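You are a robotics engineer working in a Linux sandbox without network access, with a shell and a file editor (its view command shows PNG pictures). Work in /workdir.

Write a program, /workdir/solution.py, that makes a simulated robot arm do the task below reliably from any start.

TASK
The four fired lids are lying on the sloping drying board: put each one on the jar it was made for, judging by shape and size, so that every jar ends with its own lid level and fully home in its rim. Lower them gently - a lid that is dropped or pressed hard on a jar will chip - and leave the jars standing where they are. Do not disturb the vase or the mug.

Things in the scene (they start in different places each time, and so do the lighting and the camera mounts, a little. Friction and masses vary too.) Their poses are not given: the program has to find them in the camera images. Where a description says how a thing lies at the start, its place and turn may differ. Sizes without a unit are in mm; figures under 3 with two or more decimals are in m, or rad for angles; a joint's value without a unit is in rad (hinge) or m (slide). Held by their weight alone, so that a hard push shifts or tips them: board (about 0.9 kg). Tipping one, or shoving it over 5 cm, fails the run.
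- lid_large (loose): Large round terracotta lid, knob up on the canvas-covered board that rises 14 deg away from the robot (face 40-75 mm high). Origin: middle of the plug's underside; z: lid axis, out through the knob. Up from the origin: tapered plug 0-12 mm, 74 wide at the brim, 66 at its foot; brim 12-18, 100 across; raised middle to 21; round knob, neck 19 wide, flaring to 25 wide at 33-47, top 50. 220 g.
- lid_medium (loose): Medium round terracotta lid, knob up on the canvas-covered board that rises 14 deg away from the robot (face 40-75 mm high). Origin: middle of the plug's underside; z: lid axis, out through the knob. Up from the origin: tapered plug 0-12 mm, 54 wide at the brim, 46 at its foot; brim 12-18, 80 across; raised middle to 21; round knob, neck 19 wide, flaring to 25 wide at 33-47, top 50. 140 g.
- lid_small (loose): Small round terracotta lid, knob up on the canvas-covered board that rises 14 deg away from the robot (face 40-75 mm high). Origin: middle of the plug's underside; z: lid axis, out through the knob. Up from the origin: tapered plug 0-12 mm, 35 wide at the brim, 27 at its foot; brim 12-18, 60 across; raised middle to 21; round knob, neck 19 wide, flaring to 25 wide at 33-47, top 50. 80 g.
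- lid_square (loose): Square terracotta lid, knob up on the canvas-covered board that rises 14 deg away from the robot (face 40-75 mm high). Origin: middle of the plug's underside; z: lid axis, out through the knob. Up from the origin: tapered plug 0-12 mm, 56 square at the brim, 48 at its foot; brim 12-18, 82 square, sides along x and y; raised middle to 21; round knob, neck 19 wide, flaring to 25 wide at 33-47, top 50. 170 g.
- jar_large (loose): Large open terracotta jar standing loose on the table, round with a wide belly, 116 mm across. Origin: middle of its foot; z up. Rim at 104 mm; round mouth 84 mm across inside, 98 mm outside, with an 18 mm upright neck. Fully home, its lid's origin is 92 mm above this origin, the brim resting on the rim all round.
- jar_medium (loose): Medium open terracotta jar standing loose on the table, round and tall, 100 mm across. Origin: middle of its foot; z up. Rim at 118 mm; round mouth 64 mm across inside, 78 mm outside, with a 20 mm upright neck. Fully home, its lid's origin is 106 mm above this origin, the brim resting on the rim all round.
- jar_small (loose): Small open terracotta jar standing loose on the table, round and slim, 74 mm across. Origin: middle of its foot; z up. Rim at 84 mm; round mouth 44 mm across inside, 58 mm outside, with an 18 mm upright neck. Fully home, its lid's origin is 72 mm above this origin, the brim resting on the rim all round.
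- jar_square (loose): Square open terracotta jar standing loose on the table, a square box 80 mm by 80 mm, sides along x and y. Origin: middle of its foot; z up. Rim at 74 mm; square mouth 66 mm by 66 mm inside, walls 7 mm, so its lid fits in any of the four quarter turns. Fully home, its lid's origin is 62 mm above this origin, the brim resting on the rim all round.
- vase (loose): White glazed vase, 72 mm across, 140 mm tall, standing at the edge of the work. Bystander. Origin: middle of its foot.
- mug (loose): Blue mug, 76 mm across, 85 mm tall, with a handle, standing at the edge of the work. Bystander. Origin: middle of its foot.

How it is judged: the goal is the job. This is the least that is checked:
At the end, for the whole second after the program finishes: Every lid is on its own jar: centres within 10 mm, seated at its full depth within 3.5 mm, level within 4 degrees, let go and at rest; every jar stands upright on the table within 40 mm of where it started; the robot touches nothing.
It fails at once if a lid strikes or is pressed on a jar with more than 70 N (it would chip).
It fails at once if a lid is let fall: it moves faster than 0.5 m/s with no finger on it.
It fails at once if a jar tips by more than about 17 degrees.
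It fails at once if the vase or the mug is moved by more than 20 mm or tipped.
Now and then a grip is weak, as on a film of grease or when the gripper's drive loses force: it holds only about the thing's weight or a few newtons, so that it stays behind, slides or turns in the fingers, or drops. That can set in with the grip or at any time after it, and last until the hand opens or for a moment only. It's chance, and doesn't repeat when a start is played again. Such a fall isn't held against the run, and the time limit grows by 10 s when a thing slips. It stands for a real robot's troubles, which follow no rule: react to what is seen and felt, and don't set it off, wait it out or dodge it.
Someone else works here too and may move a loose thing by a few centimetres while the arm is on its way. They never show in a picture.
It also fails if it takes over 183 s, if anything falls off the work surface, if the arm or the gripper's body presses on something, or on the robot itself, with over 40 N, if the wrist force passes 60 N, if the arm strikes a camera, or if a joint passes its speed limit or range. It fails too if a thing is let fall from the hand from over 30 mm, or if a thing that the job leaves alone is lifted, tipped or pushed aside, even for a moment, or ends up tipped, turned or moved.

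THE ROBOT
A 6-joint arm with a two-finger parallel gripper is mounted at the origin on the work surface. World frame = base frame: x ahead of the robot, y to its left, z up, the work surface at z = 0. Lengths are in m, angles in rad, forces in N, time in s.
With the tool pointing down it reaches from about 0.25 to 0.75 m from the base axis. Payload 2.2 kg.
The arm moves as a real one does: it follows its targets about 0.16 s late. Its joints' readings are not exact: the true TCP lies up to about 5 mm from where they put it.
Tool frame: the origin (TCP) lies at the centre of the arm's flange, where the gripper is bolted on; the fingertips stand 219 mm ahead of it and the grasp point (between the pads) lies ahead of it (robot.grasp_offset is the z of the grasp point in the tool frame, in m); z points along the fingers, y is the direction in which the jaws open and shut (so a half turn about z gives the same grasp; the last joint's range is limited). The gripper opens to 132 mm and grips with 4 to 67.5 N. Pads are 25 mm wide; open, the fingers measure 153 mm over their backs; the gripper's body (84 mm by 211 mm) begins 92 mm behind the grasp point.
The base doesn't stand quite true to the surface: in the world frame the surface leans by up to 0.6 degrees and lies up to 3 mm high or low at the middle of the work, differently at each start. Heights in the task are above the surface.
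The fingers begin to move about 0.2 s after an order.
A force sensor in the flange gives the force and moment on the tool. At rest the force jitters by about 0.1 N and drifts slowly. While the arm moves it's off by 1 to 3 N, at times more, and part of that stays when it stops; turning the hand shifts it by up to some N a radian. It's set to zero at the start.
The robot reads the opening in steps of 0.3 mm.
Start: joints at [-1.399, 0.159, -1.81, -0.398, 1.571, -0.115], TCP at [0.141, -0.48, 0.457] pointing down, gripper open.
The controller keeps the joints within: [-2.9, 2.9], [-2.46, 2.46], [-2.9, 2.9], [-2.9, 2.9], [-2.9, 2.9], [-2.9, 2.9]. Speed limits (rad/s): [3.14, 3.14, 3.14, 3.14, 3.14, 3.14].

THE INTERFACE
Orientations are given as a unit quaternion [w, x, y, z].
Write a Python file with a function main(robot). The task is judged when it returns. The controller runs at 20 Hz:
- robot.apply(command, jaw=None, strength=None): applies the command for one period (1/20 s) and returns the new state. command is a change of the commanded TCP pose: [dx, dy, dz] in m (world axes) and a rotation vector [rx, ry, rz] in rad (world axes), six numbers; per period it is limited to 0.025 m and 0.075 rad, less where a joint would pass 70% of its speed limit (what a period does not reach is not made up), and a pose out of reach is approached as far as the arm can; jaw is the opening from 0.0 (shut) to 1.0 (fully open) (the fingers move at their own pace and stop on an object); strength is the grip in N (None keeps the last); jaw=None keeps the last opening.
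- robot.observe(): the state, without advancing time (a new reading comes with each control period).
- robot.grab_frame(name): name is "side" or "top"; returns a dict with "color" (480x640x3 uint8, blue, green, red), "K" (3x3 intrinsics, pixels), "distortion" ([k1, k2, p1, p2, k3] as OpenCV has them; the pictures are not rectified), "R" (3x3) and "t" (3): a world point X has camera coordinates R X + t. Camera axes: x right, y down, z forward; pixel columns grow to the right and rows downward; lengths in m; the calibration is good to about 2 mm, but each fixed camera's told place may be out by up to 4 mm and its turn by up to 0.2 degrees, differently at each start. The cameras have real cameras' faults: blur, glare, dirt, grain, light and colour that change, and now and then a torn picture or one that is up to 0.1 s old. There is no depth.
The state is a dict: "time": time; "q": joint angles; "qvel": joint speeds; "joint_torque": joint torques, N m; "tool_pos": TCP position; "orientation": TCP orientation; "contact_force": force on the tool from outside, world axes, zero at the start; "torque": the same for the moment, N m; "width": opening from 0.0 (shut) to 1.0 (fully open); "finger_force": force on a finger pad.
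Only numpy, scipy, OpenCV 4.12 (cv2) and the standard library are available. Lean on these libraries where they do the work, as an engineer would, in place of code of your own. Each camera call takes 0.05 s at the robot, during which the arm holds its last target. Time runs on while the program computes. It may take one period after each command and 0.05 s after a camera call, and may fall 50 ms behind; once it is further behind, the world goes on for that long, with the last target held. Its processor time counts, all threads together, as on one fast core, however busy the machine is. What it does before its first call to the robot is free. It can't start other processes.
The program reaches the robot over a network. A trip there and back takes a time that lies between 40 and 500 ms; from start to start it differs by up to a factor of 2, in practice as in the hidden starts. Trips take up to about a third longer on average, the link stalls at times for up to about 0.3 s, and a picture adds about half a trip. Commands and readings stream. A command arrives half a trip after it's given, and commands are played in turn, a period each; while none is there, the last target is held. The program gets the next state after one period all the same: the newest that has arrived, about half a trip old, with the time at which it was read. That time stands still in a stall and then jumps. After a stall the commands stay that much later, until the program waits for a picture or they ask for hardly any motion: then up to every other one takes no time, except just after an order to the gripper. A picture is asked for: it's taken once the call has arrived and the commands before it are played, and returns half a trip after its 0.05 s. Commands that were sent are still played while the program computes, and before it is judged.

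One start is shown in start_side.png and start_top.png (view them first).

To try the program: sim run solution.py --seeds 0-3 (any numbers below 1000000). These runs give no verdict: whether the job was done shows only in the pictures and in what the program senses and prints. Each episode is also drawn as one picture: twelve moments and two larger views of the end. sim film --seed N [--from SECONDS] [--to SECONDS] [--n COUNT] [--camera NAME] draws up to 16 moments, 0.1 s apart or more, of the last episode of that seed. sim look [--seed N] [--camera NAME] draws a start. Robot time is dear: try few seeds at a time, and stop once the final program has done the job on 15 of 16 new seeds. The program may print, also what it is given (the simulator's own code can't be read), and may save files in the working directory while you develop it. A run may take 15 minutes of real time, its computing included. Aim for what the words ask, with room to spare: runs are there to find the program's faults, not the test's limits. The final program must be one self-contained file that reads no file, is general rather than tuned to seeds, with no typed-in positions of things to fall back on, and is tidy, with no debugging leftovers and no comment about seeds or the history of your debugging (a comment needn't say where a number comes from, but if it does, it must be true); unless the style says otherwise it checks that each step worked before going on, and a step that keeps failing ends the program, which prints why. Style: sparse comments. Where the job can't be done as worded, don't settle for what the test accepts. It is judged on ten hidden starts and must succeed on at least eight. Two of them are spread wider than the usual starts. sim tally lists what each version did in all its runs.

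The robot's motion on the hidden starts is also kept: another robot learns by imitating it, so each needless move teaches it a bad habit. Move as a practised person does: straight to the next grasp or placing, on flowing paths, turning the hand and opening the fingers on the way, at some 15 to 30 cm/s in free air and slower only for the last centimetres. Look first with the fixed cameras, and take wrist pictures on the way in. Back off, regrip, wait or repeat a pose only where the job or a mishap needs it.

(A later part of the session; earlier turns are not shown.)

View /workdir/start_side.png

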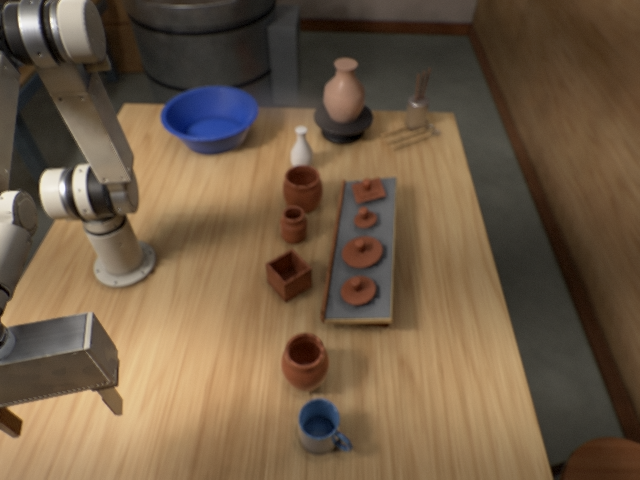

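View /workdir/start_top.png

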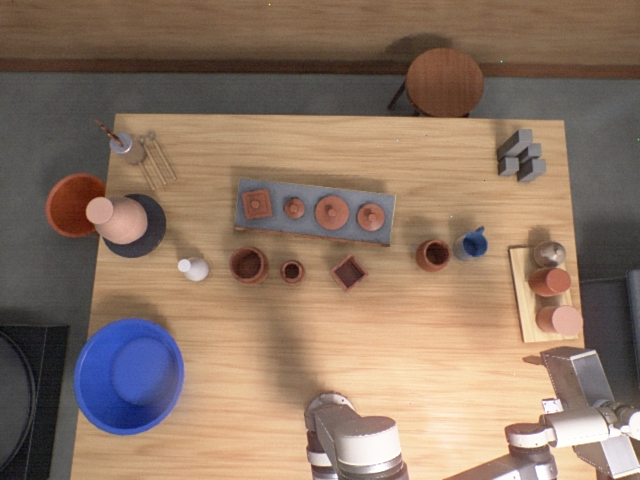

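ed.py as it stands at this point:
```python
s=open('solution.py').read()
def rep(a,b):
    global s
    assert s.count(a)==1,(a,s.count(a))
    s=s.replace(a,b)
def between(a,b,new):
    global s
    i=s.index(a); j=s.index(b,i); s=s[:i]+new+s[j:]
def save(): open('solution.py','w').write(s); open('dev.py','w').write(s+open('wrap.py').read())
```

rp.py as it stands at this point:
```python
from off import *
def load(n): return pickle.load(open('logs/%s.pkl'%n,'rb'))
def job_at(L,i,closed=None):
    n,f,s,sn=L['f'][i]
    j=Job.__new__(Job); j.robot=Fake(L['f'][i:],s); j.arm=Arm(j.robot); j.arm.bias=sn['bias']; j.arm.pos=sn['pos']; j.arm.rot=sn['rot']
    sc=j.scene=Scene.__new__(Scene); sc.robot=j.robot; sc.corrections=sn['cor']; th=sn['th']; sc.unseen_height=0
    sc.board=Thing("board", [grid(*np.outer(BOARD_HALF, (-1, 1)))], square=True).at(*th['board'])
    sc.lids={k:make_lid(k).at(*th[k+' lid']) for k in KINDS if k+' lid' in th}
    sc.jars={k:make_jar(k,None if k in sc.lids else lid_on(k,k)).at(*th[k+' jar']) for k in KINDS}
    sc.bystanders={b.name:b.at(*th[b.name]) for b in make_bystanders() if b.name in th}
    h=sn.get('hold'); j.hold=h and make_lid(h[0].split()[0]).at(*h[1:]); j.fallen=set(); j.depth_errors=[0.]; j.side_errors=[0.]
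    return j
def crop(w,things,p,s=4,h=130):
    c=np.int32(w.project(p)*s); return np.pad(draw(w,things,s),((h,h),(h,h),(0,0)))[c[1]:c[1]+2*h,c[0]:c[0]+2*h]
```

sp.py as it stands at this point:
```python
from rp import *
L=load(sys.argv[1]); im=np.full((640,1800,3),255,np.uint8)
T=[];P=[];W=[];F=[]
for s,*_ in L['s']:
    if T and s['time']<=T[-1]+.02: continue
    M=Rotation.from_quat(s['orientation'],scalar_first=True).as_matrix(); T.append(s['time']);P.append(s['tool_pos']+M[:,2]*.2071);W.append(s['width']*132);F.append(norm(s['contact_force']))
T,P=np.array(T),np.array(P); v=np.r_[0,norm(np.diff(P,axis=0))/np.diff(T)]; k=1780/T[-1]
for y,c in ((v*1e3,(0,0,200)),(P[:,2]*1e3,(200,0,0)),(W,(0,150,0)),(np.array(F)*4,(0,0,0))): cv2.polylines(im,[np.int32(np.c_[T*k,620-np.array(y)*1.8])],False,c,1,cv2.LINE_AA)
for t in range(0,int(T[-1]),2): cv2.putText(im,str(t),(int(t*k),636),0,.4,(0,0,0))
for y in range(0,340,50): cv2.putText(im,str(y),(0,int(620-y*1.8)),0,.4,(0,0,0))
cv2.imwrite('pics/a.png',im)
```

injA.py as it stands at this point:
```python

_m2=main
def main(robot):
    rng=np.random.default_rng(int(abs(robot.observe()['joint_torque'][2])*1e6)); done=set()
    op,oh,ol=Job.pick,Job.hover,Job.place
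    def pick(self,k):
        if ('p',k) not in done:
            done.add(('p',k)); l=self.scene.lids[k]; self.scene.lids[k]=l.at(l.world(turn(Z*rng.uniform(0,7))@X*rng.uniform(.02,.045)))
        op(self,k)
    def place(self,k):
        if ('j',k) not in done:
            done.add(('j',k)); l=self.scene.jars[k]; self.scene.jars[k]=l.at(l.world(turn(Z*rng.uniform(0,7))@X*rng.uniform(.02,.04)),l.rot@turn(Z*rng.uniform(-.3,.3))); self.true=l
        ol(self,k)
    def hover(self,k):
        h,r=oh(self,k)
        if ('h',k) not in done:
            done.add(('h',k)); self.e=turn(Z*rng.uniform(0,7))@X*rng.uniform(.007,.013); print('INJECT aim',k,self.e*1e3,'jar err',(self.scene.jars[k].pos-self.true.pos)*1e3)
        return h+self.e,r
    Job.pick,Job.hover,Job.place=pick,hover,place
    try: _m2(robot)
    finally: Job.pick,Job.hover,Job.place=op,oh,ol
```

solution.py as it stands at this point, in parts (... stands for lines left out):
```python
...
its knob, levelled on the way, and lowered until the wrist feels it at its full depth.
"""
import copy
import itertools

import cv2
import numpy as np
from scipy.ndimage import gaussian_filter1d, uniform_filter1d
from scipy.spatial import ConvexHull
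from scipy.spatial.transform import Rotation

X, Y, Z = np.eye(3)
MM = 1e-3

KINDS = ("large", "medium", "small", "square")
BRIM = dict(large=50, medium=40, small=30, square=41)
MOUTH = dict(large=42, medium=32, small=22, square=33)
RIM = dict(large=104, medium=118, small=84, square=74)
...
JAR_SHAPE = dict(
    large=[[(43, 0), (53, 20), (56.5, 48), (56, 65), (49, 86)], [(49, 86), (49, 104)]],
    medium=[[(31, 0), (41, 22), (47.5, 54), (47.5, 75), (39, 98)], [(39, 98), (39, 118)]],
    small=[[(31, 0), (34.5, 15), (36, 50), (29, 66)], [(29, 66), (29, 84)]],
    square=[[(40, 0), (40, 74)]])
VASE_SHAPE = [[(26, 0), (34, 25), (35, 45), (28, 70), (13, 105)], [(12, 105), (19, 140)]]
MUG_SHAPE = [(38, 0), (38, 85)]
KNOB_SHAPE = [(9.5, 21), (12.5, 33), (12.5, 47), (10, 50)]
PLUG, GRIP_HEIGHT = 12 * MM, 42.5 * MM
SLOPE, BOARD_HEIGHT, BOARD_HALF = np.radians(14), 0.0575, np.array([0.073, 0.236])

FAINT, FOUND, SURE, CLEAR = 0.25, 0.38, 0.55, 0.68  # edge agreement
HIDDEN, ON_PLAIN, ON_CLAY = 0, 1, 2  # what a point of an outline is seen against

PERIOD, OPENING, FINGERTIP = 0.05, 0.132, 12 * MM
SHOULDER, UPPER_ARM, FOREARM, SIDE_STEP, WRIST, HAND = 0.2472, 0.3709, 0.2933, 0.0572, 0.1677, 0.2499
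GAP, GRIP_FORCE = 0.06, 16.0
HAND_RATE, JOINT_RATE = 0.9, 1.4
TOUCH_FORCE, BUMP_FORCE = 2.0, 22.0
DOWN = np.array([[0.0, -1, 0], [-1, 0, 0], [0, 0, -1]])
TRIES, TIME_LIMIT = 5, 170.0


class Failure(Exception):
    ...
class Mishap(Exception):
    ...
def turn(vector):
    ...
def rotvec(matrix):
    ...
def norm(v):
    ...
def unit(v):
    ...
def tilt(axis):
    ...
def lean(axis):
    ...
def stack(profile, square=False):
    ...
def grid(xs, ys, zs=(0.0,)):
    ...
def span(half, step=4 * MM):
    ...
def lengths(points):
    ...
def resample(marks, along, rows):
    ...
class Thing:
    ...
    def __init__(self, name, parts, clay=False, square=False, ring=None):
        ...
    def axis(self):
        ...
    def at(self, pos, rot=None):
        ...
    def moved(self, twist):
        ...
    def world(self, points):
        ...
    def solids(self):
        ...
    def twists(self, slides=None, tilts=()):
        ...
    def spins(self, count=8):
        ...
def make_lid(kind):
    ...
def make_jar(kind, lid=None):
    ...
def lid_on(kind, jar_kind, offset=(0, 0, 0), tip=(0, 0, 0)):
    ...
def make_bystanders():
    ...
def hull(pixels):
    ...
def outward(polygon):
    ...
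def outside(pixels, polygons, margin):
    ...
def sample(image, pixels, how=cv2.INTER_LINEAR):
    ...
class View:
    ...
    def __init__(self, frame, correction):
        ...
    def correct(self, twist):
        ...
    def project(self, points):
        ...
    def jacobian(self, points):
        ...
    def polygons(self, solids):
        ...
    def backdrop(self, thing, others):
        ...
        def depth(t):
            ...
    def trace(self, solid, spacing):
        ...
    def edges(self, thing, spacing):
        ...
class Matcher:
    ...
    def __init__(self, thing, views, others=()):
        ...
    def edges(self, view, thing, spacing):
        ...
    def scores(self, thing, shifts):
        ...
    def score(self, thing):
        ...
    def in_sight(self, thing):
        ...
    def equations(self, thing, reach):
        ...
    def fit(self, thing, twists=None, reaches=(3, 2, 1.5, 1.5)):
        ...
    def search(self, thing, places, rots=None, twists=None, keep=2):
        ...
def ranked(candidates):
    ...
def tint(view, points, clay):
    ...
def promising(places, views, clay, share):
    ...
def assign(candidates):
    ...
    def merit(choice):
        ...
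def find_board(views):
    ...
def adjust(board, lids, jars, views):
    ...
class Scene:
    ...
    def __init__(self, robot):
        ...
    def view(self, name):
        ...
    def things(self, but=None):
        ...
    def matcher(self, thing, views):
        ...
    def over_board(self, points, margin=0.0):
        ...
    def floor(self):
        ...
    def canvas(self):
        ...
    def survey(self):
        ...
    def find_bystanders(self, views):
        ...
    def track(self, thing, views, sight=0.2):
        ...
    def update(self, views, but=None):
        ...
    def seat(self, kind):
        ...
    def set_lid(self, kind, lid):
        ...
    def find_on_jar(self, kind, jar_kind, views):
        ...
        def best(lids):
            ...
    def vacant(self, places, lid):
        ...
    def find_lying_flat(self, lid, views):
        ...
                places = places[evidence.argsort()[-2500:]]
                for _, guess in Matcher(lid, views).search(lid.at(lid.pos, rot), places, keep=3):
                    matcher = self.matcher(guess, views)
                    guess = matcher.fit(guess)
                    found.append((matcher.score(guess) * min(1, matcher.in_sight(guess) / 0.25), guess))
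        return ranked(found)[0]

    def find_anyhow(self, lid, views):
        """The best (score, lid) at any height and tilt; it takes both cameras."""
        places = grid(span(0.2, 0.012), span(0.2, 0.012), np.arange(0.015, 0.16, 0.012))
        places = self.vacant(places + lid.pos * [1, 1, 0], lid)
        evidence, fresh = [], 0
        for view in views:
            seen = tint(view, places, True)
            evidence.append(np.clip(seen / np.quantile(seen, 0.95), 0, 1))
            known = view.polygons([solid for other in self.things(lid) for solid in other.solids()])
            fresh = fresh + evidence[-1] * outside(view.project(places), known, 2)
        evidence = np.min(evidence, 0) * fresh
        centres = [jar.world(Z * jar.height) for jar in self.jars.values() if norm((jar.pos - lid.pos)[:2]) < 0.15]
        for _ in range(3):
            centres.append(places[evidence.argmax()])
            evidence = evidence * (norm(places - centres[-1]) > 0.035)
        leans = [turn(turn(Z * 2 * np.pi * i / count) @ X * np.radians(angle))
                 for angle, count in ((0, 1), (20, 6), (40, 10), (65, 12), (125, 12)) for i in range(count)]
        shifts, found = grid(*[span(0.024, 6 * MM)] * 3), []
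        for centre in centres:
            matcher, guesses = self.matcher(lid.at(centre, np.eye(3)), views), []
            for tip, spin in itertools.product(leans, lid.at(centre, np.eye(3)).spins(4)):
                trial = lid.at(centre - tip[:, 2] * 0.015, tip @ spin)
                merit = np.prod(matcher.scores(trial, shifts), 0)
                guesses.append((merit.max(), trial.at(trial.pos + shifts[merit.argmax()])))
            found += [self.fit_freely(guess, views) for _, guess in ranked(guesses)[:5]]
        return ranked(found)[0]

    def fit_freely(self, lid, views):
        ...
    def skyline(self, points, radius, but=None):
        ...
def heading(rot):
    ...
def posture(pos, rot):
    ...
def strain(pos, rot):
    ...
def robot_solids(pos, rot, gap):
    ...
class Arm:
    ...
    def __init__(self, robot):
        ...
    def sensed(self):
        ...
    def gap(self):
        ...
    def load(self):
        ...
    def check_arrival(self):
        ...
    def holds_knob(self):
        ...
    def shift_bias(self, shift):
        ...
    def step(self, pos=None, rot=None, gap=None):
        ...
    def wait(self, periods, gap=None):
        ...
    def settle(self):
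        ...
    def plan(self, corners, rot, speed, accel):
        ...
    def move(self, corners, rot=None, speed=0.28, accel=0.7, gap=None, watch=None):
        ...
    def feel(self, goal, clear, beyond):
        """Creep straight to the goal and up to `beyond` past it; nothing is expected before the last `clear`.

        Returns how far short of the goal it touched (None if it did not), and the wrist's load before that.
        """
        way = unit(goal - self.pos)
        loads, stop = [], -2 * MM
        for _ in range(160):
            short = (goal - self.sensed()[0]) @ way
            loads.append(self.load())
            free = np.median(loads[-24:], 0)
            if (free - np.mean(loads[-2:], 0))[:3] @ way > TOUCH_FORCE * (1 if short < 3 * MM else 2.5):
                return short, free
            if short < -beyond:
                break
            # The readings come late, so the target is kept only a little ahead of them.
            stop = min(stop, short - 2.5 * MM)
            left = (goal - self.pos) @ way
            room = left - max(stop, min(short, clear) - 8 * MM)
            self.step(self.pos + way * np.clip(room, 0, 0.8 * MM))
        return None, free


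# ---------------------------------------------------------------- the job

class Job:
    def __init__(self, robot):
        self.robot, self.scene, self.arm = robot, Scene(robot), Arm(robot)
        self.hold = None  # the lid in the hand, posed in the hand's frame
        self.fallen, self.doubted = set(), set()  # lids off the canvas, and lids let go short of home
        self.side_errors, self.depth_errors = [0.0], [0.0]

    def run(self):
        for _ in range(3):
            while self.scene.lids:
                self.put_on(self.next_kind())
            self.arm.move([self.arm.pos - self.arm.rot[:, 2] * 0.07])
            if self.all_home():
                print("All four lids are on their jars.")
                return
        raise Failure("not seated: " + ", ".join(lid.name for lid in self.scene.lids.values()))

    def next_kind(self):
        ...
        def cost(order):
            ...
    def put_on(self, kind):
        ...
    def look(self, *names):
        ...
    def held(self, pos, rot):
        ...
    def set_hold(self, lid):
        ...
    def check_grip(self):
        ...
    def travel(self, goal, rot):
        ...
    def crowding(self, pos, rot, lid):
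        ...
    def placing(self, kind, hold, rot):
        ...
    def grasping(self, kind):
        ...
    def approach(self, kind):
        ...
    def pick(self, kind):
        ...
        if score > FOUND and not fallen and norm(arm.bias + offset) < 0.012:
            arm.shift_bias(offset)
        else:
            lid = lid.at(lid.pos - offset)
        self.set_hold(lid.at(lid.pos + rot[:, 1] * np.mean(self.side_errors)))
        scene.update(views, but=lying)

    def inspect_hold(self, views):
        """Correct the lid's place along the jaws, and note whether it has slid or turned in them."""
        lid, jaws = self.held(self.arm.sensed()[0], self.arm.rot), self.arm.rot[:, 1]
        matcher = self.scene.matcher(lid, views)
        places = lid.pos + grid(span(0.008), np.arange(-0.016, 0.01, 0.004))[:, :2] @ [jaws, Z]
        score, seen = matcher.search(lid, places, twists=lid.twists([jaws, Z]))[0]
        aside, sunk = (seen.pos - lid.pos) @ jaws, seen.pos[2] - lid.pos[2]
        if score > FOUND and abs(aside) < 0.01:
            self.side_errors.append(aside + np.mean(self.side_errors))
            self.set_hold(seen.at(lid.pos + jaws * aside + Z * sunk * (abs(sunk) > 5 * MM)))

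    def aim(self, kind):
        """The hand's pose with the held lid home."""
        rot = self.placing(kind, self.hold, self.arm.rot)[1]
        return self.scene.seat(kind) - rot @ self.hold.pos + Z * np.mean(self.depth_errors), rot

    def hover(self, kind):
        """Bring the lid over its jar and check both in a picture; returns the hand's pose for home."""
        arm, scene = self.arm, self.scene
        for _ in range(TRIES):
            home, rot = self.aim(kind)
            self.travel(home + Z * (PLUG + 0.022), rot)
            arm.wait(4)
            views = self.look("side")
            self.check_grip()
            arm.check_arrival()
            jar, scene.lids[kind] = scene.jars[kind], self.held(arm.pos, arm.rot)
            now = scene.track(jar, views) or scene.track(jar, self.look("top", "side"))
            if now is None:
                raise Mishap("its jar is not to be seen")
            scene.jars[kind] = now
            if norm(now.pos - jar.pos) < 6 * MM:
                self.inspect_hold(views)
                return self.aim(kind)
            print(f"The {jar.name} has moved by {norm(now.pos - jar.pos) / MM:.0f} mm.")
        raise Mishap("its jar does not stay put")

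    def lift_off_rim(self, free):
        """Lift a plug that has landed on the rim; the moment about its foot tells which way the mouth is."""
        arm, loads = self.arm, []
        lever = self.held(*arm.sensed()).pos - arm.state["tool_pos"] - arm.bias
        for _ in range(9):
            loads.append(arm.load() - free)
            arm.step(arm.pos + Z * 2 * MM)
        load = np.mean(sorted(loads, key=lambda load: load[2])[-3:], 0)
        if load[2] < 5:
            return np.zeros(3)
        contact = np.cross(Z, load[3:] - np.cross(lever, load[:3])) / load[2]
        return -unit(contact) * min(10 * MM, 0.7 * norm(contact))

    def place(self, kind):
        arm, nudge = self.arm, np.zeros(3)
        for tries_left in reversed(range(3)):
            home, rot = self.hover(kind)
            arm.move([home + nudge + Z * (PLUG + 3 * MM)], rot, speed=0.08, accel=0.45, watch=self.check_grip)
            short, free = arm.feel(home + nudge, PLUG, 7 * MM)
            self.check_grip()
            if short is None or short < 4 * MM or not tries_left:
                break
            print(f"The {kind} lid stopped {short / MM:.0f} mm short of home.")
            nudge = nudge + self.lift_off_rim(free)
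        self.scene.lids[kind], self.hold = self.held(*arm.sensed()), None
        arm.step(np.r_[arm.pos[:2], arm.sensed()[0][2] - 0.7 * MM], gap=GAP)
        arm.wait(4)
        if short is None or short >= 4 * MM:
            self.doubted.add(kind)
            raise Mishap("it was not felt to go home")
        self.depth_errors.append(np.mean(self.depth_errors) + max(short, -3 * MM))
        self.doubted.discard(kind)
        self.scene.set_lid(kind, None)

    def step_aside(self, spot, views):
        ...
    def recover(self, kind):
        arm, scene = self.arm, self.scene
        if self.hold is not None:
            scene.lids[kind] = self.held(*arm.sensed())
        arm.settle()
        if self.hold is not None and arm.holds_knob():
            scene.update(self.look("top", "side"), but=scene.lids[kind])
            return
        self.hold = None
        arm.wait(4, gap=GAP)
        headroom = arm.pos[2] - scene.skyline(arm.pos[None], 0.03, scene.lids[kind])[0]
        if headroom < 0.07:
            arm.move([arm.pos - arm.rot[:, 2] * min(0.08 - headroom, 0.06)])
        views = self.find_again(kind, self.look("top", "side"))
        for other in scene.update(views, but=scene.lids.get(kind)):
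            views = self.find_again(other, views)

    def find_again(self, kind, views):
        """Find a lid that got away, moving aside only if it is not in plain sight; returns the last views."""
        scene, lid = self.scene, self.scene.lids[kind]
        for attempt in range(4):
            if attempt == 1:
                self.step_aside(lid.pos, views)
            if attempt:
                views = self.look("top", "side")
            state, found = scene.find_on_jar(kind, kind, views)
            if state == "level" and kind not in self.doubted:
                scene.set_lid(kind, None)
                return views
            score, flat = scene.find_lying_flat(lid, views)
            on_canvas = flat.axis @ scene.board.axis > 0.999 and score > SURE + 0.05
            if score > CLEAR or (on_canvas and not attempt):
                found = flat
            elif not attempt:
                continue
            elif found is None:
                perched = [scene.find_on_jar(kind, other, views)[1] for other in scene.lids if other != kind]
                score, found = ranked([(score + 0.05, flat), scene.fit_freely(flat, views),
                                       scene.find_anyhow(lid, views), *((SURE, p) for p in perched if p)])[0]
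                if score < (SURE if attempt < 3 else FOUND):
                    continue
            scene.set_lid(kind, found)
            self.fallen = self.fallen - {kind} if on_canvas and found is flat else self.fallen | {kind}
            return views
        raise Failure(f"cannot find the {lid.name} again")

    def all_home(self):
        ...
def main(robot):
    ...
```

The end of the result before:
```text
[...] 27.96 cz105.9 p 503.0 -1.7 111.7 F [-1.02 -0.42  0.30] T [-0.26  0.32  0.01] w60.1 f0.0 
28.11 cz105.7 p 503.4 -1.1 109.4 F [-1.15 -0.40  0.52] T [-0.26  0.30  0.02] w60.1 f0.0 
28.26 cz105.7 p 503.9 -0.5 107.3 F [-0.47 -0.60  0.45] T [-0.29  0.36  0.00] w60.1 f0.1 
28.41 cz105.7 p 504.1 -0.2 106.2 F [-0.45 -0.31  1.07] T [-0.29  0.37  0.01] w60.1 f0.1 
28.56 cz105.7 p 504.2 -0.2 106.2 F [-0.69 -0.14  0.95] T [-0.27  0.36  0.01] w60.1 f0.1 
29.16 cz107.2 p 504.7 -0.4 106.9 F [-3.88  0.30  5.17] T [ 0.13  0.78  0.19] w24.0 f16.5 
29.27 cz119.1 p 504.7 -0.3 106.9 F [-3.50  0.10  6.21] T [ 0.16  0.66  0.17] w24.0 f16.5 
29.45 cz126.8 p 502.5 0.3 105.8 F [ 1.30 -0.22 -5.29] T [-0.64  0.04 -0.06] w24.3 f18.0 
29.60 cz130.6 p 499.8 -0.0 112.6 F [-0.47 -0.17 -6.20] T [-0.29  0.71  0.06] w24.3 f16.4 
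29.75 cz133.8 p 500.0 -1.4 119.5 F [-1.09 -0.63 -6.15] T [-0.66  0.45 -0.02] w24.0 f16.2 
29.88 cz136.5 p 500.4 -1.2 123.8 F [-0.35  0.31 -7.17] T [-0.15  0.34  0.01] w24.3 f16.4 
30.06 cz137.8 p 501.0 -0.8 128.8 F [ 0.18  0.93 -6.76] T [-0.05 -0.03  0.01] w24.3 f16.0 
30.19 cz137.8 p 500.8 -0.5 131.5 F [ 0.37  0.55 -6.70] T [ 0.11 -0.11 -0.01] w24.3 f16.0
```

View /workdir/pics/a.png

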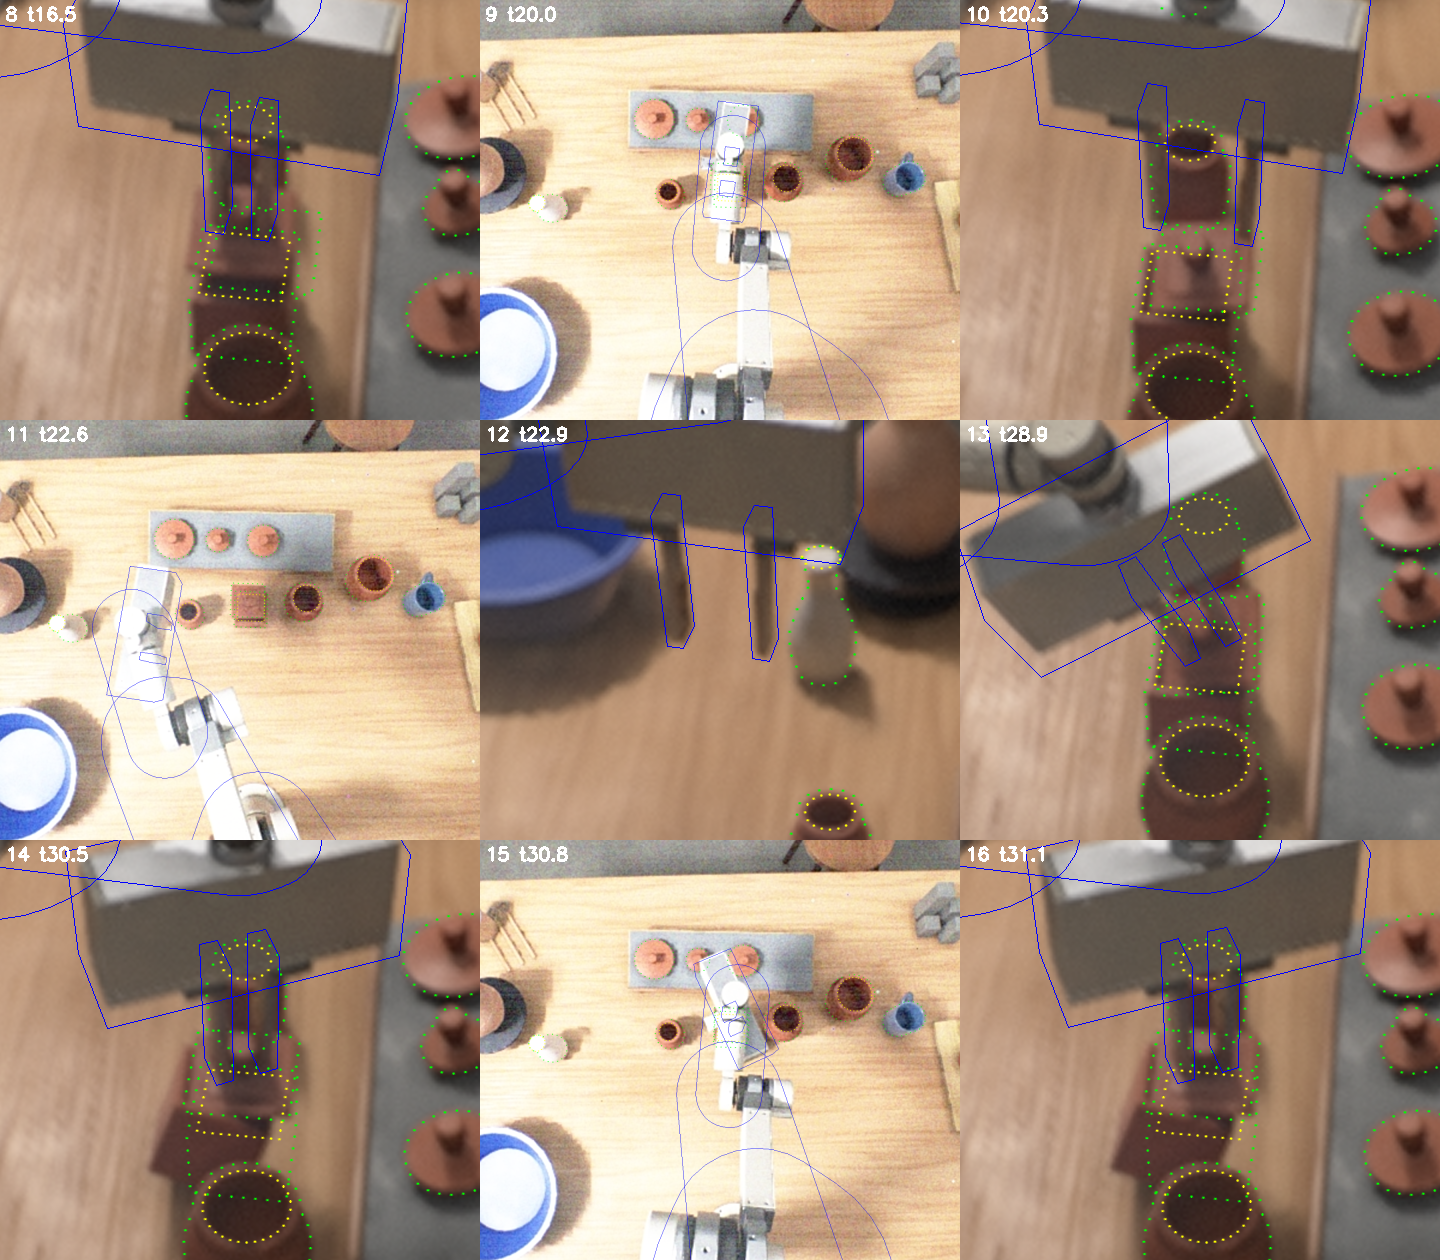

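```bash
cd /workdir; python3 - <<'E'
from ed import *
rep("0.06, 16.0","0.06, 22.0"); rep("min(short, clear) - 8 * MM","min(short, clear) - 7.5 * MM")
between("    def inspect_hold","    def aim",'''    def inspect_hold(self, views, knocked):
        """Correct the lid's place along the jaws, and note whether it has slid or turned in them."""
        pos, jaws = self.arm.sensed()[0], self.arm.rot[:, 1]
        lid = self.held(pos, self.arm.rot)
        matcher = self.scene.matcher(lid, views)
        if knocked:
            seen = matcher.fit(lid, np.c_[lid.twists([jaws]), np.r_[np.cross(jaws, lid.pos - pos), jaws]])
            if matcher.score(seen) > max(FOUND, matcher.score(lid) + 0.05):
                self.set_hold(seen)
            return
        places = lid.pos + grid(span(0.008), np.arange(-0.016, 0.01, 0.004))[:, :2] @ [jaws, Z]
        score, seen = matcher.search(lid, places, twists=lid.twists([jaws, Z]))[0]
        aside, sunk = (seen.pos - lid.pos) @ jaws, lid.pos[2] - seen.pos[2]
        if score > FOUND and abs(aside) < 0.01:
            self.side_errors.append(aside + np.mean(self.side_errors))
            self.set_hold(seen.at(lid.pos + jaws * aside - Z * sunk * (sunk > 5 * MM)))

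''')
rep("def hover(self, kind):","def hover(self, kind, knocked):"); rep("self.inspect_hold(views)\n","self.inspect_hold(views, knocked)\n")
rep('scene.track(jar, self.look("top", "side"))','scene.track(jar, self.look("side"))')
rep("the moment about its foot tells which way the mouth is.","returns where it touched, from the moment about its foot.")
between("        if load[2] < 5:","        self.scene.lids[kind], self.hold",'''        return np.cross(Z, load[3:] - np.cross(lever, load[:3])) / load[2] if load[2] > 5.5 else None

    def place(self, kind):
        arm, nudge = self.arm, np.zeros(3)
        errors = grid(span(0.024, MM), span(0.024, MM))
        belief = np.exp(-0.5 * (norm(errors) / (7 * MM)) ** 2)
        for attempt in range(TRIES):
            home, rot = self.hover(kind, knocked=attempt > 0)
            arm.move([home + nudge + Z * (PLUG + 3 * MM)], rot, speed=0.08, accel=0.45, watch=self.check_grip)
            short, free = arm.feel(home + nudge, PLUG, 7 * MM)
            self.check_grip()
            if short is None or short < 4 * MM or attempt == TRIES - 1:
                break
            print(f"The {kind} lid stopped {short / MM:.0f} mm short of home.")
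            contact = self.lift_off_rim(free)
            if contact is not None:
                # Each touch says the aim was off by more than the play, and roughly to which side.
                misses = errors + nudge
                belief *= np.interp(norm(misses), [5 * MM, 9 * MM], [0.03, 1])
                belief *= np.exp(unit(misses) @ unit(contact) * min(3.5, norm(contact) / (4 * MM)))
                nudge = -np.average(errors, 0, belief)
''')
rep('''            scene.update(self.look("top", "side"), but=scene.lids[kind])
            return
''','''            self.step_aside(scene.jars[kind].pos, self.look("top", "side"))
            scene.lids[kind] = self.held(arm.pos, arm.rot)
            scene.update(self.look("top", "side"), but=scene.lids[kind])
            return
''')
rep("(65, 12), (125, 12))","(65, 12), (115, 12), (135, 10))")
save()
E
cat > one.py <<'E'
from rp import *
L=load(sys.argv[1]); i=min(i for i,f in enumerate(L['f']) if f[0]=='top' and f[2]['time']>float(sys.argv[2]))
j=job_at(L,i); v=j.look('top','side'); l=j.scene.lids[sys.argv[3]]
a=j.scene.find_lying_flat(l,v); b=j.scene.find_anyhow(l,v); print(l.pos,a[0],a[1].pos,b[0],b[1].pos,np.degrees(tilt(b[1].axis)))
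cv2.imwrite('pics/a.png',np.hstack([crop(w,[b[1]],a[1].pos,5,220) for w in v]))
E
python3 one.py 19 39.5 small
cat dev.py injA.py > devA.py; sim run devA.py --seeds 8-11
```

View /workdir/pics/a.png

```text
[0.53 0.04 0.09] 0.37210710200096836 [ 0.46  0.03 -0.  ] 0.2748552020557275 [0.4  0.24 0.12] 113.27558795750699
seed 8: ran (9.82 s, 1.15 s of it while the program computed)
  peaks (forces smoothed over 0.04 s; joint_speed as a share of its limit): {'wrist_N': 3.15, 'joint_speed': 0.27}
  printed:
    The square lid has moved by 36 mm.
    Traceback (most recent call last):
      File "/workdir/devA.py", line 1111, in main
        try: _main(W())
             ~~~~~^^^^^
      File "/workdir/devA.py", line 1083, in main
        Job(robot).run()
        ~~~~~~~~~~~~~~^^
      File "/workdir/devA.py", line 768, in run
        self.put_on(self.next_kind())
        ~~~~~~~~~~~^^^^^^^^^^^^^^^^^^
      File "/workdir/devA.py", line 791, in put_on
        self.place(kind)
        ~~~~~~~~~~^^^^^^
      File "/workdir/devA.py", line 1130, in place
        ol(self,k)
        ~~^^^^^^^^
      File "/workdir/devA.py", line 982, in place
        home, rot = self.hover(kind, knocked=attempt > 0)
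                    ~~~~~~~~~~^^^^^^^^^^^^^^^^^^^^^^^^^^^
    TypeError: main.<locals>.hover() got an unexpected keyword argument 'knocked'
    
    log 23 pictures 5
seed 9: ran (8.55 s, 1.18 s of it while the program computed)
  peaks (forces smoothed over 0.04 s; joint_speed as a share of its limit): {'wrist_N': 4.96, 'joint_speed': 0.23}
  printed:
    The square lid has moved by 29 mm.
    Traceback (most recent call last):
      File "/workdir/devA.py", line 1111, in main
        try: _main(W())
             ~~~~~^^^^^
      File "/workdir/devA.py", line 1083, in main
        Job(robot).run()
        ~~~~~~~~~~~~~~^^
      File "/workdir/devA.py", line 768, in run
        self.put_on(self.next_kind())
        ~~~~~~~~~~~^^^^^^^^^^^^^^^^^^
      File "/workdir/devA.py", line 791, in put_on
        self.place(kind)
        ~~~~~~~~~~^^^^^^
      File "/workdir/devA.py", line 1130, in place
        ol(self,k)
        ~~^^^^^^^^
      File "/workdir/devA.py", line 982, in place
        home, rot = self.hover(kind, knocked=attempt > 0)
                    ~~~~~~~~~~^^^^^^^^^^^^^^^^^^^^^^^^^^^
    TypeError: main.<locals>.hover() got an unexpected keyword argument 'knocked'
    
    log 20 pictures 5
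seed 10: ran (9.9 s, 1.14 s of it while the program computed)
  peaks (forces smoothed over 0.04 s; joint_speed as a share of its limit): {'wrist_N': 1.96, 'joint_speed': 0.29}
  printed:
    The small lid has moved by 22 mm.
    Traceback (most recent call last):
      File "/workdir/devA.py", line 1111, in main
        try: _main(W())
             ~~~~~^^^^^
      File "/workdir/devA.py", line 1083, in main
        Job(robot).run()
        ~~~~~~~~~~~~~~^^
      File "/workdir/devA.py", line 768, in run
        self.put_on(self.next_kind())
        ~~~~~~~~~~~^^^^^^^^^^^^^^^^^^
      File "/workdir/devA.py", line 791, in put_on
        self.place(kind)
        ~~~~~~~~~~^^^^^^
      File "/workdir/devA.py", line 1130, in place
        ol(self,k)
        ~~^^^^^^^^
      File "/workdir/devA.py", line 982, in place
        home, rot = self.hover(kind, knocked=attempt > 0)
                    ~~~~~~~~~~^^^^^^^^^^^^^^^^^^^^^^^^^^^
    TypeError: main.<locals>.hover() got an unexpected keyword argument 'knocked'
    
    log 21 pictures 5
seed 11: ran (8.76 s, 1.07 s of it while the program computed)
  peaks (forces smoothed over 0.04 s; joint_speed as a share of its limit): {'wrist_N': 3.47, 'joint_speed': 0.27}
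  printed:
    The small lid has moved by 38 mm.
    Traceback (most recent call last):
      File "/workdir/devA.py", line 1111, in main
        try: _main(W())
             ~~~~~^^^^^
      File "/workdir/devA.py", line 1083, in main
        Job(robot).run()
        ~~~~~~~~~~~~~~^^
      File "/workdir/devA.py", line 768, in run
        self.put_on(self.next_kind())
        ~~~~~~~~~~~^^^^^^^^^^^^^^^^^^
      File "/workdir/devA.py", line 791, in put_on
        self.place(kind)
        ~~~~~~~~~~^^^^^^
      File "/workdir/devA.py", line 1130, in place
        ol(self,k)
        ~~^^^^^^^^
      File "/workdir/devA.py", line 982, in place
        home, rot = self.hover(kind, knocked=attempt > 0)
                    ~~~~~~~~~~^^^^^^^^^^^^^^^^^^^^^^^^^^^
    TypeError: main.<locals>.hover() got an unexpected keyword argument 'knocked'
    
    log 22 pictures 5
seed 8 drawn, picture: /workdir/pics/film_36_8.png
seed 9 drawn, picture: /workdir/pics/film_36_9.png
seed 10 drawn, picture: /workdir/pics/film_36_10.png
seed 11 drawn, picture: /workdir/pics/film_36_11.png
4 run
```

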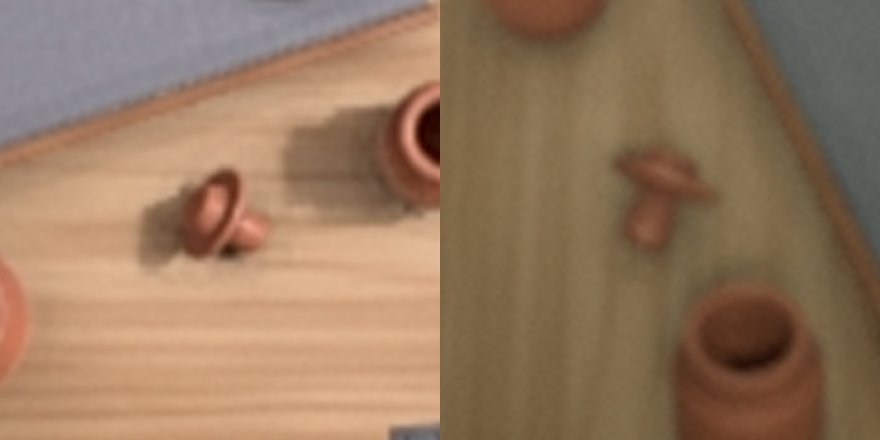

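```bash
cd /workdir; python3 - <<'E'
from ed import *
rep("def find_anyhow(self, lid, views):","def find_anyhow(self, lid, hint, views):")
rep("""        for _ in range(3):
            centres.append""","""        centres.append(hint + Z * 0.02)
        for _ in range(3):
            centres.append""")
rep("scene.find_anyhow(lid, views), *((SURE, p) for p in perched if p)])[0]","scene.find_anyhow(lid, flat.pos, views), *((SURE, p) for p in perched if p)])[0]")
save()
E
sed -i 's/find_anyhow(l,v)/find_anyhow(l,a[1].pos,v)/' one.py; python3 one.py 19 39.5 small
sed -i 's/def hover(self,k):/def hover(self,k,knocked):/; s/oh(self,k)/oh(self,k,knocked)/' injA.py; wc -l solution.py
cat dev.py injA.py > devA.py; sim run devA.py --seeds 8-10
```

```text
[0.53 0.04 0.09] 0.37210710200096836 [ 0.46  0.03 -0.  ] 0.695698228807791 [0.47 0.05 0.03] 116.18848431876548
1086 solution.py
seed 8: ran (64.92 s, 1.88 s of it while the program computed)
  peaks (forces smoothed over 0.04 s; joint_speed as a share of its limit): {'wrist_N': 21.98, 'joint_speed': 0.4}
  printed:
    The square lid has moved by 36 mm.
    The square jar has moved by 23 mm.
    INJECT aim square [-4.098  7.468  0.   ] jar err [-0.365  1.006  0.   ]
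      feel t14.1 1.1 bias [-3.231 -0.02  -0.787]
    The large lid has moved by 44 mm.
    The large jar has moved by 23 mm.
    INJECT aim large [-7.035 -6.106  0.   ] jar err [-0.236  0.588  0.   ]
      feel t24.0 6.7 bias [-2.358 -0.105 -0.57 ]
    The large lid stopped 7 mm short of home.
    The large jar has moved by 6 mm.
      feel t29.6 -3.0 bias [-2.358 -0.105 -0.57 ]
    The small lid has moved by 40 mm.
    The small jar has moved by 35 mm.
    INJECT aim small [ -4.043 -11.248   0.   ] jar err [0.208 0.158 0.   ]
      feel t40.5 7.5 bias [-1.916 -0.148 -0.46 ]
    The small lid stopped 7 mm short of home.
      feel t44.0 4.4 bias [-1.916 -0.148 -0.46 ]
    The small lid stopped 4 mm short of home.
      feel t47.7 1.8 bias [-1.916 -0.148 -0.46 ]
    The medium lid has moved by 37 mm.
    The medium jar has moved by 28 mm.
    INJECT aim medium [9.817 4.404 0.   ] jar err [0.221 0.451 0.   ]
      feel t57.4 10.5 bias [-2.486 -0.092 -0.601]
    The medium lid stopped 10 mm short of home.
      feel t61.2 -0.3 bias [-2.486 -0.092 -0.601]
    All four lids are on their jars.
    log 24 pictures 29
seed 9: ran (89.56 s, 3.17 s of it while the program computed)
  peaks (forces smoothed over 0.04 s; joint_speed as a share of its limit): {'wrist_N': 26.76, 'joint_speed': 0.4}
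  printed:
    The square lid has moved by 29 mm.
    The square jar has moved by 25 mm.
    INJECT aim square [11.461  4.3    0.   ] jar err [0.111 1.496 0.   ]
      feel t12.0 9.1 bias [-1.336 -0.002 -0.333]
    The square lid stopped 9 mm short of home.
      feel t15.0 8.9 bias [-1.336 -0.002 -0.333]
    The square lid stopped 9 mm short of home.
      feel t17.9 9.4 bias [-1.336 -0.002 -0.333]
    The square lid stopped 9 mm short of home.
      feel t20.9 8.0 bias [-1.336 -0.002 -0.333]
    The square lid stopped 8 mm short of home.
      feel t24.0 7.1 bias [-1.336 -0.002 -0.333]
    24.2 s, square lid: it was not felt to go home
      feel t33.9 None bias [-1.336 -0.002 -0.333]
      feel t37.6 12.0 bias [-1.336 -0.002 -0.333]
    The square lid stopped 12 mm short of home.
      feel t40.5 9.2 bias [-1.336 -0.002 -0.333]
    The square lid stopped 9 mm short of home.
      feel t43.7 2.7 bias [-1.336 -0.002 -0.333]
    The small lid has moved by 35 mm.
    The small jar has moved by 25 mm.
    INJECT aim small [-12.289   3.804   0.   ] jar err [0.668 0.989 0.   ]
      feel t52.5 7.9 bias [-1.954 -0.003 -0.486]
    The small lid stopped 8 mm short of home.
      feel t56.6 -2.3 bias [-1.954 -0.003 -0.486]
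    The large lid has moved by 37 mm.
    The large jar has moved by 37 mm.
    INJECT aim large [11.357  2.691  0.   ] jar err [-0.112 -0.139  0.   ]
      feel t66.9 10.4 bias [-2.187 -0.003 -0.544]
    The large lid stopped 10 mm short of home.
      feel t70.2 2.1 bias [-2.187 -0.003 -0.544]
    The medium lid has moved by 20 mm.
    The medium jar has moved by 20 mm.
    INJECT aim medium [-10.888   6.2     0.   ] jar err [-0.218 -0.343  0.   ]
      feel t79.2 9.1 bias [-1.755 -0.003 -0.437]
    The medium lid stopped 9 mm short of home.
      feel t82.1 7.3 bias [-1.755 -0.003 -0.437]
    The medium lid stopped 7 mm short of home.
      feel t86.0 -1.9 bias [-1.755 -0.003 -0.437]
    All four lids are on their jars.
    log 25 pictures 40
seed 10: ran (146.82 s, 29.1 s of it while the program computed)
  peaks (forces smoothed over 0.04 s; joint_speed as a share of its limit): {'wrist_N': 36.22, 'joint_speed': 0.4}
  printed:
    The small lid has moved by 22 mm.
    The small jar has moved by 21 mm.
    INJECT aim small [-3.819 -9.315  0.   ] jar err [-0.322  0.685  0.   ]
      feel t13.5 -0.3 bias [-1.177  0.111 -0.288]
    The large lid has moved by 43 mm.
    The large jar has moved by 28 mm.
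    INJECT aim large [-0.053 12.368  0.   ] jar err [-0.87   1.638  0.   ]
      feel t23.0 8.6 bias [-2.917  0.274 -0.713]
    The large lid stopped 9 mm short of home.
      feel t27.2 -1.9 bias [-2.917  0.274 -0.713]
    The square lid has moved by 31 mm.
    The square jar has moved by 33 mm.
    INJECT aim square [-5.415  8.055  0.   ] jar err [0.551 1.427 0.   ]
      feel t37.0 10.9 bias [-3.68   0.599 -0.919]
    The square lid stopped 11 mm short of home.
      feel t40.1 7.7 bias [-3.68   0.599 -0.919]
    The square lid stopped 8 mm short of home.
      feel t43.0 10.6 bias [-3.68   0.599 -0.919]
    The square lid stopped 11 mm short of home.
      feel t46.0 10.3 bias [-3.68   0.599 -0.919]
    The square lid stopped 10 mm short of home.
    The square jar has moved by 9 mm.
      feel t50.0 9.7 bias [-3.68   0.599 -0.919]
    50.3 s, square lid: it was not felt to go home
      feel t76.6 None bias [-3.68   0.599 -0.919]
      feel t80.2 13.5 bias [-3.68   0.599 -0.919]
    The square lid stopped 13 mm short of home.
      feel t82.9 11.3 bias [-3.68   0.599 -0.919]
    The square lid stopped 11 mm short of home.
      feel t86.1 7.9 bias [-3.68   0.599 -0.919]
    The square lid stopped 8 mm short of home.
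    The square jar has moved by 12 mm.
      feel t90.2 6.8 bias [-3.68   0.599 -0.919]
    The square lid stopped 7 mm short of home.
      feel t93.0 12.4 bias [-3.68   0.599 -0.919]
    93.3 s, square lid: it was not felt to go home
      feel t106.6 None bias [-3.68   0.599 -0.919]
    109.2 s, square lid: its jar is not to be seen
      feel t116.3 11.9 bias [-3.68   0.599 -0.919]
    The square lid stopped 12 mm short of home.
    The square jar has moved by 7 mm.
      feel t120.1 9.3 bias [-3.68   0.599 -0.919]
    The square lid stopped 9 mm short of home.
      feel t122.8 12.2 bias [-3.68   0.599 -0.919]
    The square lid stopped 12 mm short of home.
      feel t125.7 9.7 bias [-3.68   0.599 -0.919]
    The square lid stopped 10 mm short of home.
      feel t128.6 11.6 bias [-3.68   0.599 -0.919]
    128.8 s, square lid: it was not felt to go home
      feel t142.5 None bias [-3.68   0.599 -0.919]
    145.3 s, square lid: its jar is not to be seen
    Stopped: the square lid went wrong 5 times
    log 26 pictures 62
seed 8 drawn, picture: /workdir/pics/film_39_8.png
seed 9 drawn, picture: /workdir/pics/film_39_9.png
seed 10 drawn, picture: /workdir/pics/film_39_10.png
3 run
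```

```bash
cd /workdir; python3 - <<'E'
from rp import *
for n,ts in ((25,(12.0,15.0,17.9,20.9)),(26,(37,40.1,43,46))):
    L=load(n); S=L['s']; jp,jr=L['f'][2][3]['th']['square jar']
    for t in ts:
        i=min(i for i,x in enumerate(S) if x[0]['time']>=t-.03); ld=np.array([np.r_[x[0]['contact_force'],x[0]['torque']] for x in S])
        free=np.median(ld[i-12:i],0); l=np.mean(sorted(ld[i:i+9]-free,key=lambda l:l[2])[-3:],0); s=S[i][0]; z=S[i][4][:,2]
        c=np.cross(Z,l[3:]-np.cross(z*.25,l[:3]))/l[2]
        b=[f[3]['bias'] for f in L['f'] if f[2]['time']<t and f[3]][-1]
        print(n,t,'hand-jar',((s['tool_pos']+z*.25+b-jp)@jr*1e3)[:2],'contact',(c@jr*1e3)[:2],'F',l[:3],'tilt %.1f'%np.degrees(tilt(-z)))
E
```

```text
25 12.0 hand-jar [12.69  5.09] contact [ 11.76 -13.43] F [-2.5   1.51 16.43] tilt 0.0
25 15.0 hand-jar [ 5.63 12.1 ] contact [-3.79  3.32] F [-6.68 -4.38 20.81] tilt 0.0
25 17.9 hand-jar [8.83 8.97] contact [ 4.99 -8.4 ] F [-7.86  1.15 22.61] tilt 0.0
25 20.9 hand-jar [ 7.87 15.07] contact [0.36 1.5 ] F [-10.11  -3.    25.37] tilt 0.0
26 37 hand-jar [-1.52 10.95] contact [-17.52   6.49] F [-0.85 -3.65 13.14] tilt 0.0
26 40.1 hand-jar [6.12 4.46] contact [ 19.19 -10.74] F [-5.71  2.63 18.6 ] tilt 4.6
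26 43 hand-jar [ 3.2 11.9] contact [-20.65  19.53] F [-1.1  -2.78 15.83] tilt 4.6
26 46 hand-jar [7.1  4.76] contact [20.9  -3.86] F [-8.14  2.11 23.89] tilt 9.8
```

```bash
cd /workdir; python3 - <<'E'
from ed import *
rep("from scipy.ndimage import gaussian_filter1d,","from scipy.ndimage import gaussian_filter, gaussian_filter1d,")
rep('''        arm, nudge = self.arm, np.zeros(3)
        errors = grid(span(0.024, MM), span(0.024, MM))
        belief = np.exp(-0.5 * (norm(errors) / (7 * MM)) ** 2)
''','''        arm, nudge, touches = self.arm, np.zeros(3), []
''')
between("                # Each touch says","        self.scene.lids[kind], self.hold",'''                touches.append((nudge, contact))
                nudge = likeliest_mouth(touches)
''')
rep('''class Job:
''','''def likeliest_mouth(touches):
    """Where to aim next, given the (aim, contact point) of each landing on the rim."""
    axis = span(0.026, MM)
    mouths = grid(axis, axis)
    belief = np.exp(-0.5 * norm(mouths[:, :2] / [6 * MM, 8 * MM]) ** 2)
    for aim, contact in touches:
        belief *= np.interp(norm(aim - mouths), [6 * MM, 9 * MM], [0.003, 1])
        belief *= np.exp(unit(aim - mouths) @ unit(contact) * min(1.8, norm(contact) / (8 * MM)))
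    return mouths[gaussian_filter(belief.reshape(len(axis), -1), 5).argmax()]


class Job:
''')
save()
E
cat > injC.py <<'E'

_m2=main
def main(robot):
    rng=np.random.default_rng(int(abs(robot.observe()['joint_torque'][2])*1e6)); oh=Job.hover
    E={k:turn(Z*rng.uniform(0,7))@X*rng.uniform(.010,.013)*(k in('square','small')) for k in KINDS}
    def hover(self,k,knocked):
        h,r=oh(self,k,knocked)
        if not knocked: print('INJECT',k,E[k]*1e3)
        return h+E[k],r
    Job.hover=hover
    try: _m2(robot)
    finally: Job.hover=oh
E
cat dev.py injC.py > devC.py; sim run devC.py --seeds 15-18
```

```text
seed 15: ran (59.8 s, 2.47 s of it while the program computed)
  peaks (forces smoothed over 0.04 s; joint_speed as a share of its limit): {'wrist_N': 25.66, 'joint_speed': 0.4}
  printed:
    7.5 s, square lid: it slipped out of the fingers
    INJECT square [-8.602  7.538  0.   ]
      feel t17.5 8.4 bias [-3.97   2.685 -1.177]
    The square lid stopped 8 mm short of home.
      feel t21.3 -1.2 bias [-3.97   2.685 -1.177]
    INJECT large [0. 0. 0.]
      feel t30.0 -0.7 bias [-3.864  2.675 -1.151]
    INJECT small [ 6.624 -9.962  0.   ]
      feel t37.7 9.9 bias [-3.728  2.663 -1.119]
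    The small lid stopped 10 mm short of home.
      feel t40.7 9.7 bias [-3.728  2.663 -1.119]
    The small lid stopped 10 mm short of home.
      feel t43.8 10.2 bias [-3.728  2.663 -1.119]
    The small lid stopped 10 mm short of home.
      feel t47.3 1.3 bias [-3.728  2.663 -1.119]
    INJECT medium [ 0. -0.  0.]
      feel t56.0 -2.9 bias [-3.857  2.674 -1.15 ]
    All four lids are on their jars.
    log 30 pictures 24
seed 16: ran (47.64 s, 1.73 s of it while the program computed)
  peaks (forces smoothed over 0.04 s; joint_speed as a share of its limit): {'wrist_N': 27.65, 'joint_speed': 0.39}
  printed:
    INJECT square [-10.082  -5.683   0.   ]
      feel t10.7 8.0 bias [-3.226 -1.013 -0.834]
    The square lid stopped 8 mm short of home.
      feel t14.9 -2.3 bias [-3.226 -1.013 -0.834]
    INJECT large [-0. -0.  0.]
      feel t23.2 -1.4 bias [-3.559 -1.046 -0.917]
    INJECT small [-7.872 -6.762  0.   ]
      feel t30.4 12.0 bias [-3.217 -1.012 -0.832]
    The small lid stopped 12 mm short of home.
      feel t33.9 1.9 bias [-3.217 -1.012 -0.832]
    INJECT medium [0. 0. 0.]
      feel t43.8 -1.6 bias [-2.602 -0.952 -0.678]
    All four lids are on their jars.
    log 27 pictures 18
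seed 17: ran (52.13 s, 1.89 s of it while the program computed)
  peaks (forces smoothed over 0.04 s; joint_speed as a share of its limit): {'wrist_N': 18.56, 'joint_speed': 0.23}
  printed:
    INJECT small [  5.028 -10.745   0.   ]
      feel t10.9 8.9 bias [-3.875  0.012 -0.961]
    The small lid stopped 9 mm short of home.
      feel t15.0 -0.6 bias [-3.875  0.012 -0.961]
    INJECT square [-11.539   2.02    0.   ]
      feel t23.2 9.6 bias [-3.122  0.338 -0.765]
    The square lid stopped 10 mm short of home.
      feel t27.0 1.4 bias [-3.122  0.338 -0.765]
    INJECT large [-0.  0.  0.]
      feel t37.4 -2.7 bias [-4.732  0.343 -1.164]
    INJECT medium [-0.  0.  0.]
      feel t48.0 -1.9 bias [-4.392  0.342 -1.08 ]
    All four lids are on their jars.
    log 28 pictures 18
seed 18: ran (51.46 s, 1.61 s of it while the program computed)
  peaks (forces smoothed over 0.04 s; joint_speed as a share of its limit): {'wrist_N': 23.87, 'joint_speed': 0.28}
  printed:
    INJECT small [-12.436  -1.935   0.   ]
      feel t11.6 11.1 bias [-1.379 -0.    -0.344]
    The small lid stopped 11 mm short of home.
      feel t15.7 -0.5 bias [-1.379 -0.    -0.344]
    INJECT large [-0. -0.  0.]
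      feel t24.7 -0.8 bias [-2.297 -0.    -0.573]
    INJECT square [-4.991 -9.01   0.   ]
      feel t33.2 12.0 bias [-2.152  0.015 -0.537]
    The square lid stopped 12 mm short of home.
      feel t37.0 2.4 bias [-2.152  0.015 -0.537]
    INJECT medium [0. 0. 0.]
      feel t47.4 -3.1 bias [-2.155  0.015 -0.537]
    All four lids are on their jars.
    log 29 pictures 18
seed 15 drawn, picture: /workdir/pics/film_43_15.png
seed 16 drawn, picture: /workdir/pics/film_43_16.png
seed 17 drawn, picture: /workdir/pics/film_43_17.png
seed 18 drawn, picture: /workdir/pics/film_43_18.png
4 run
```

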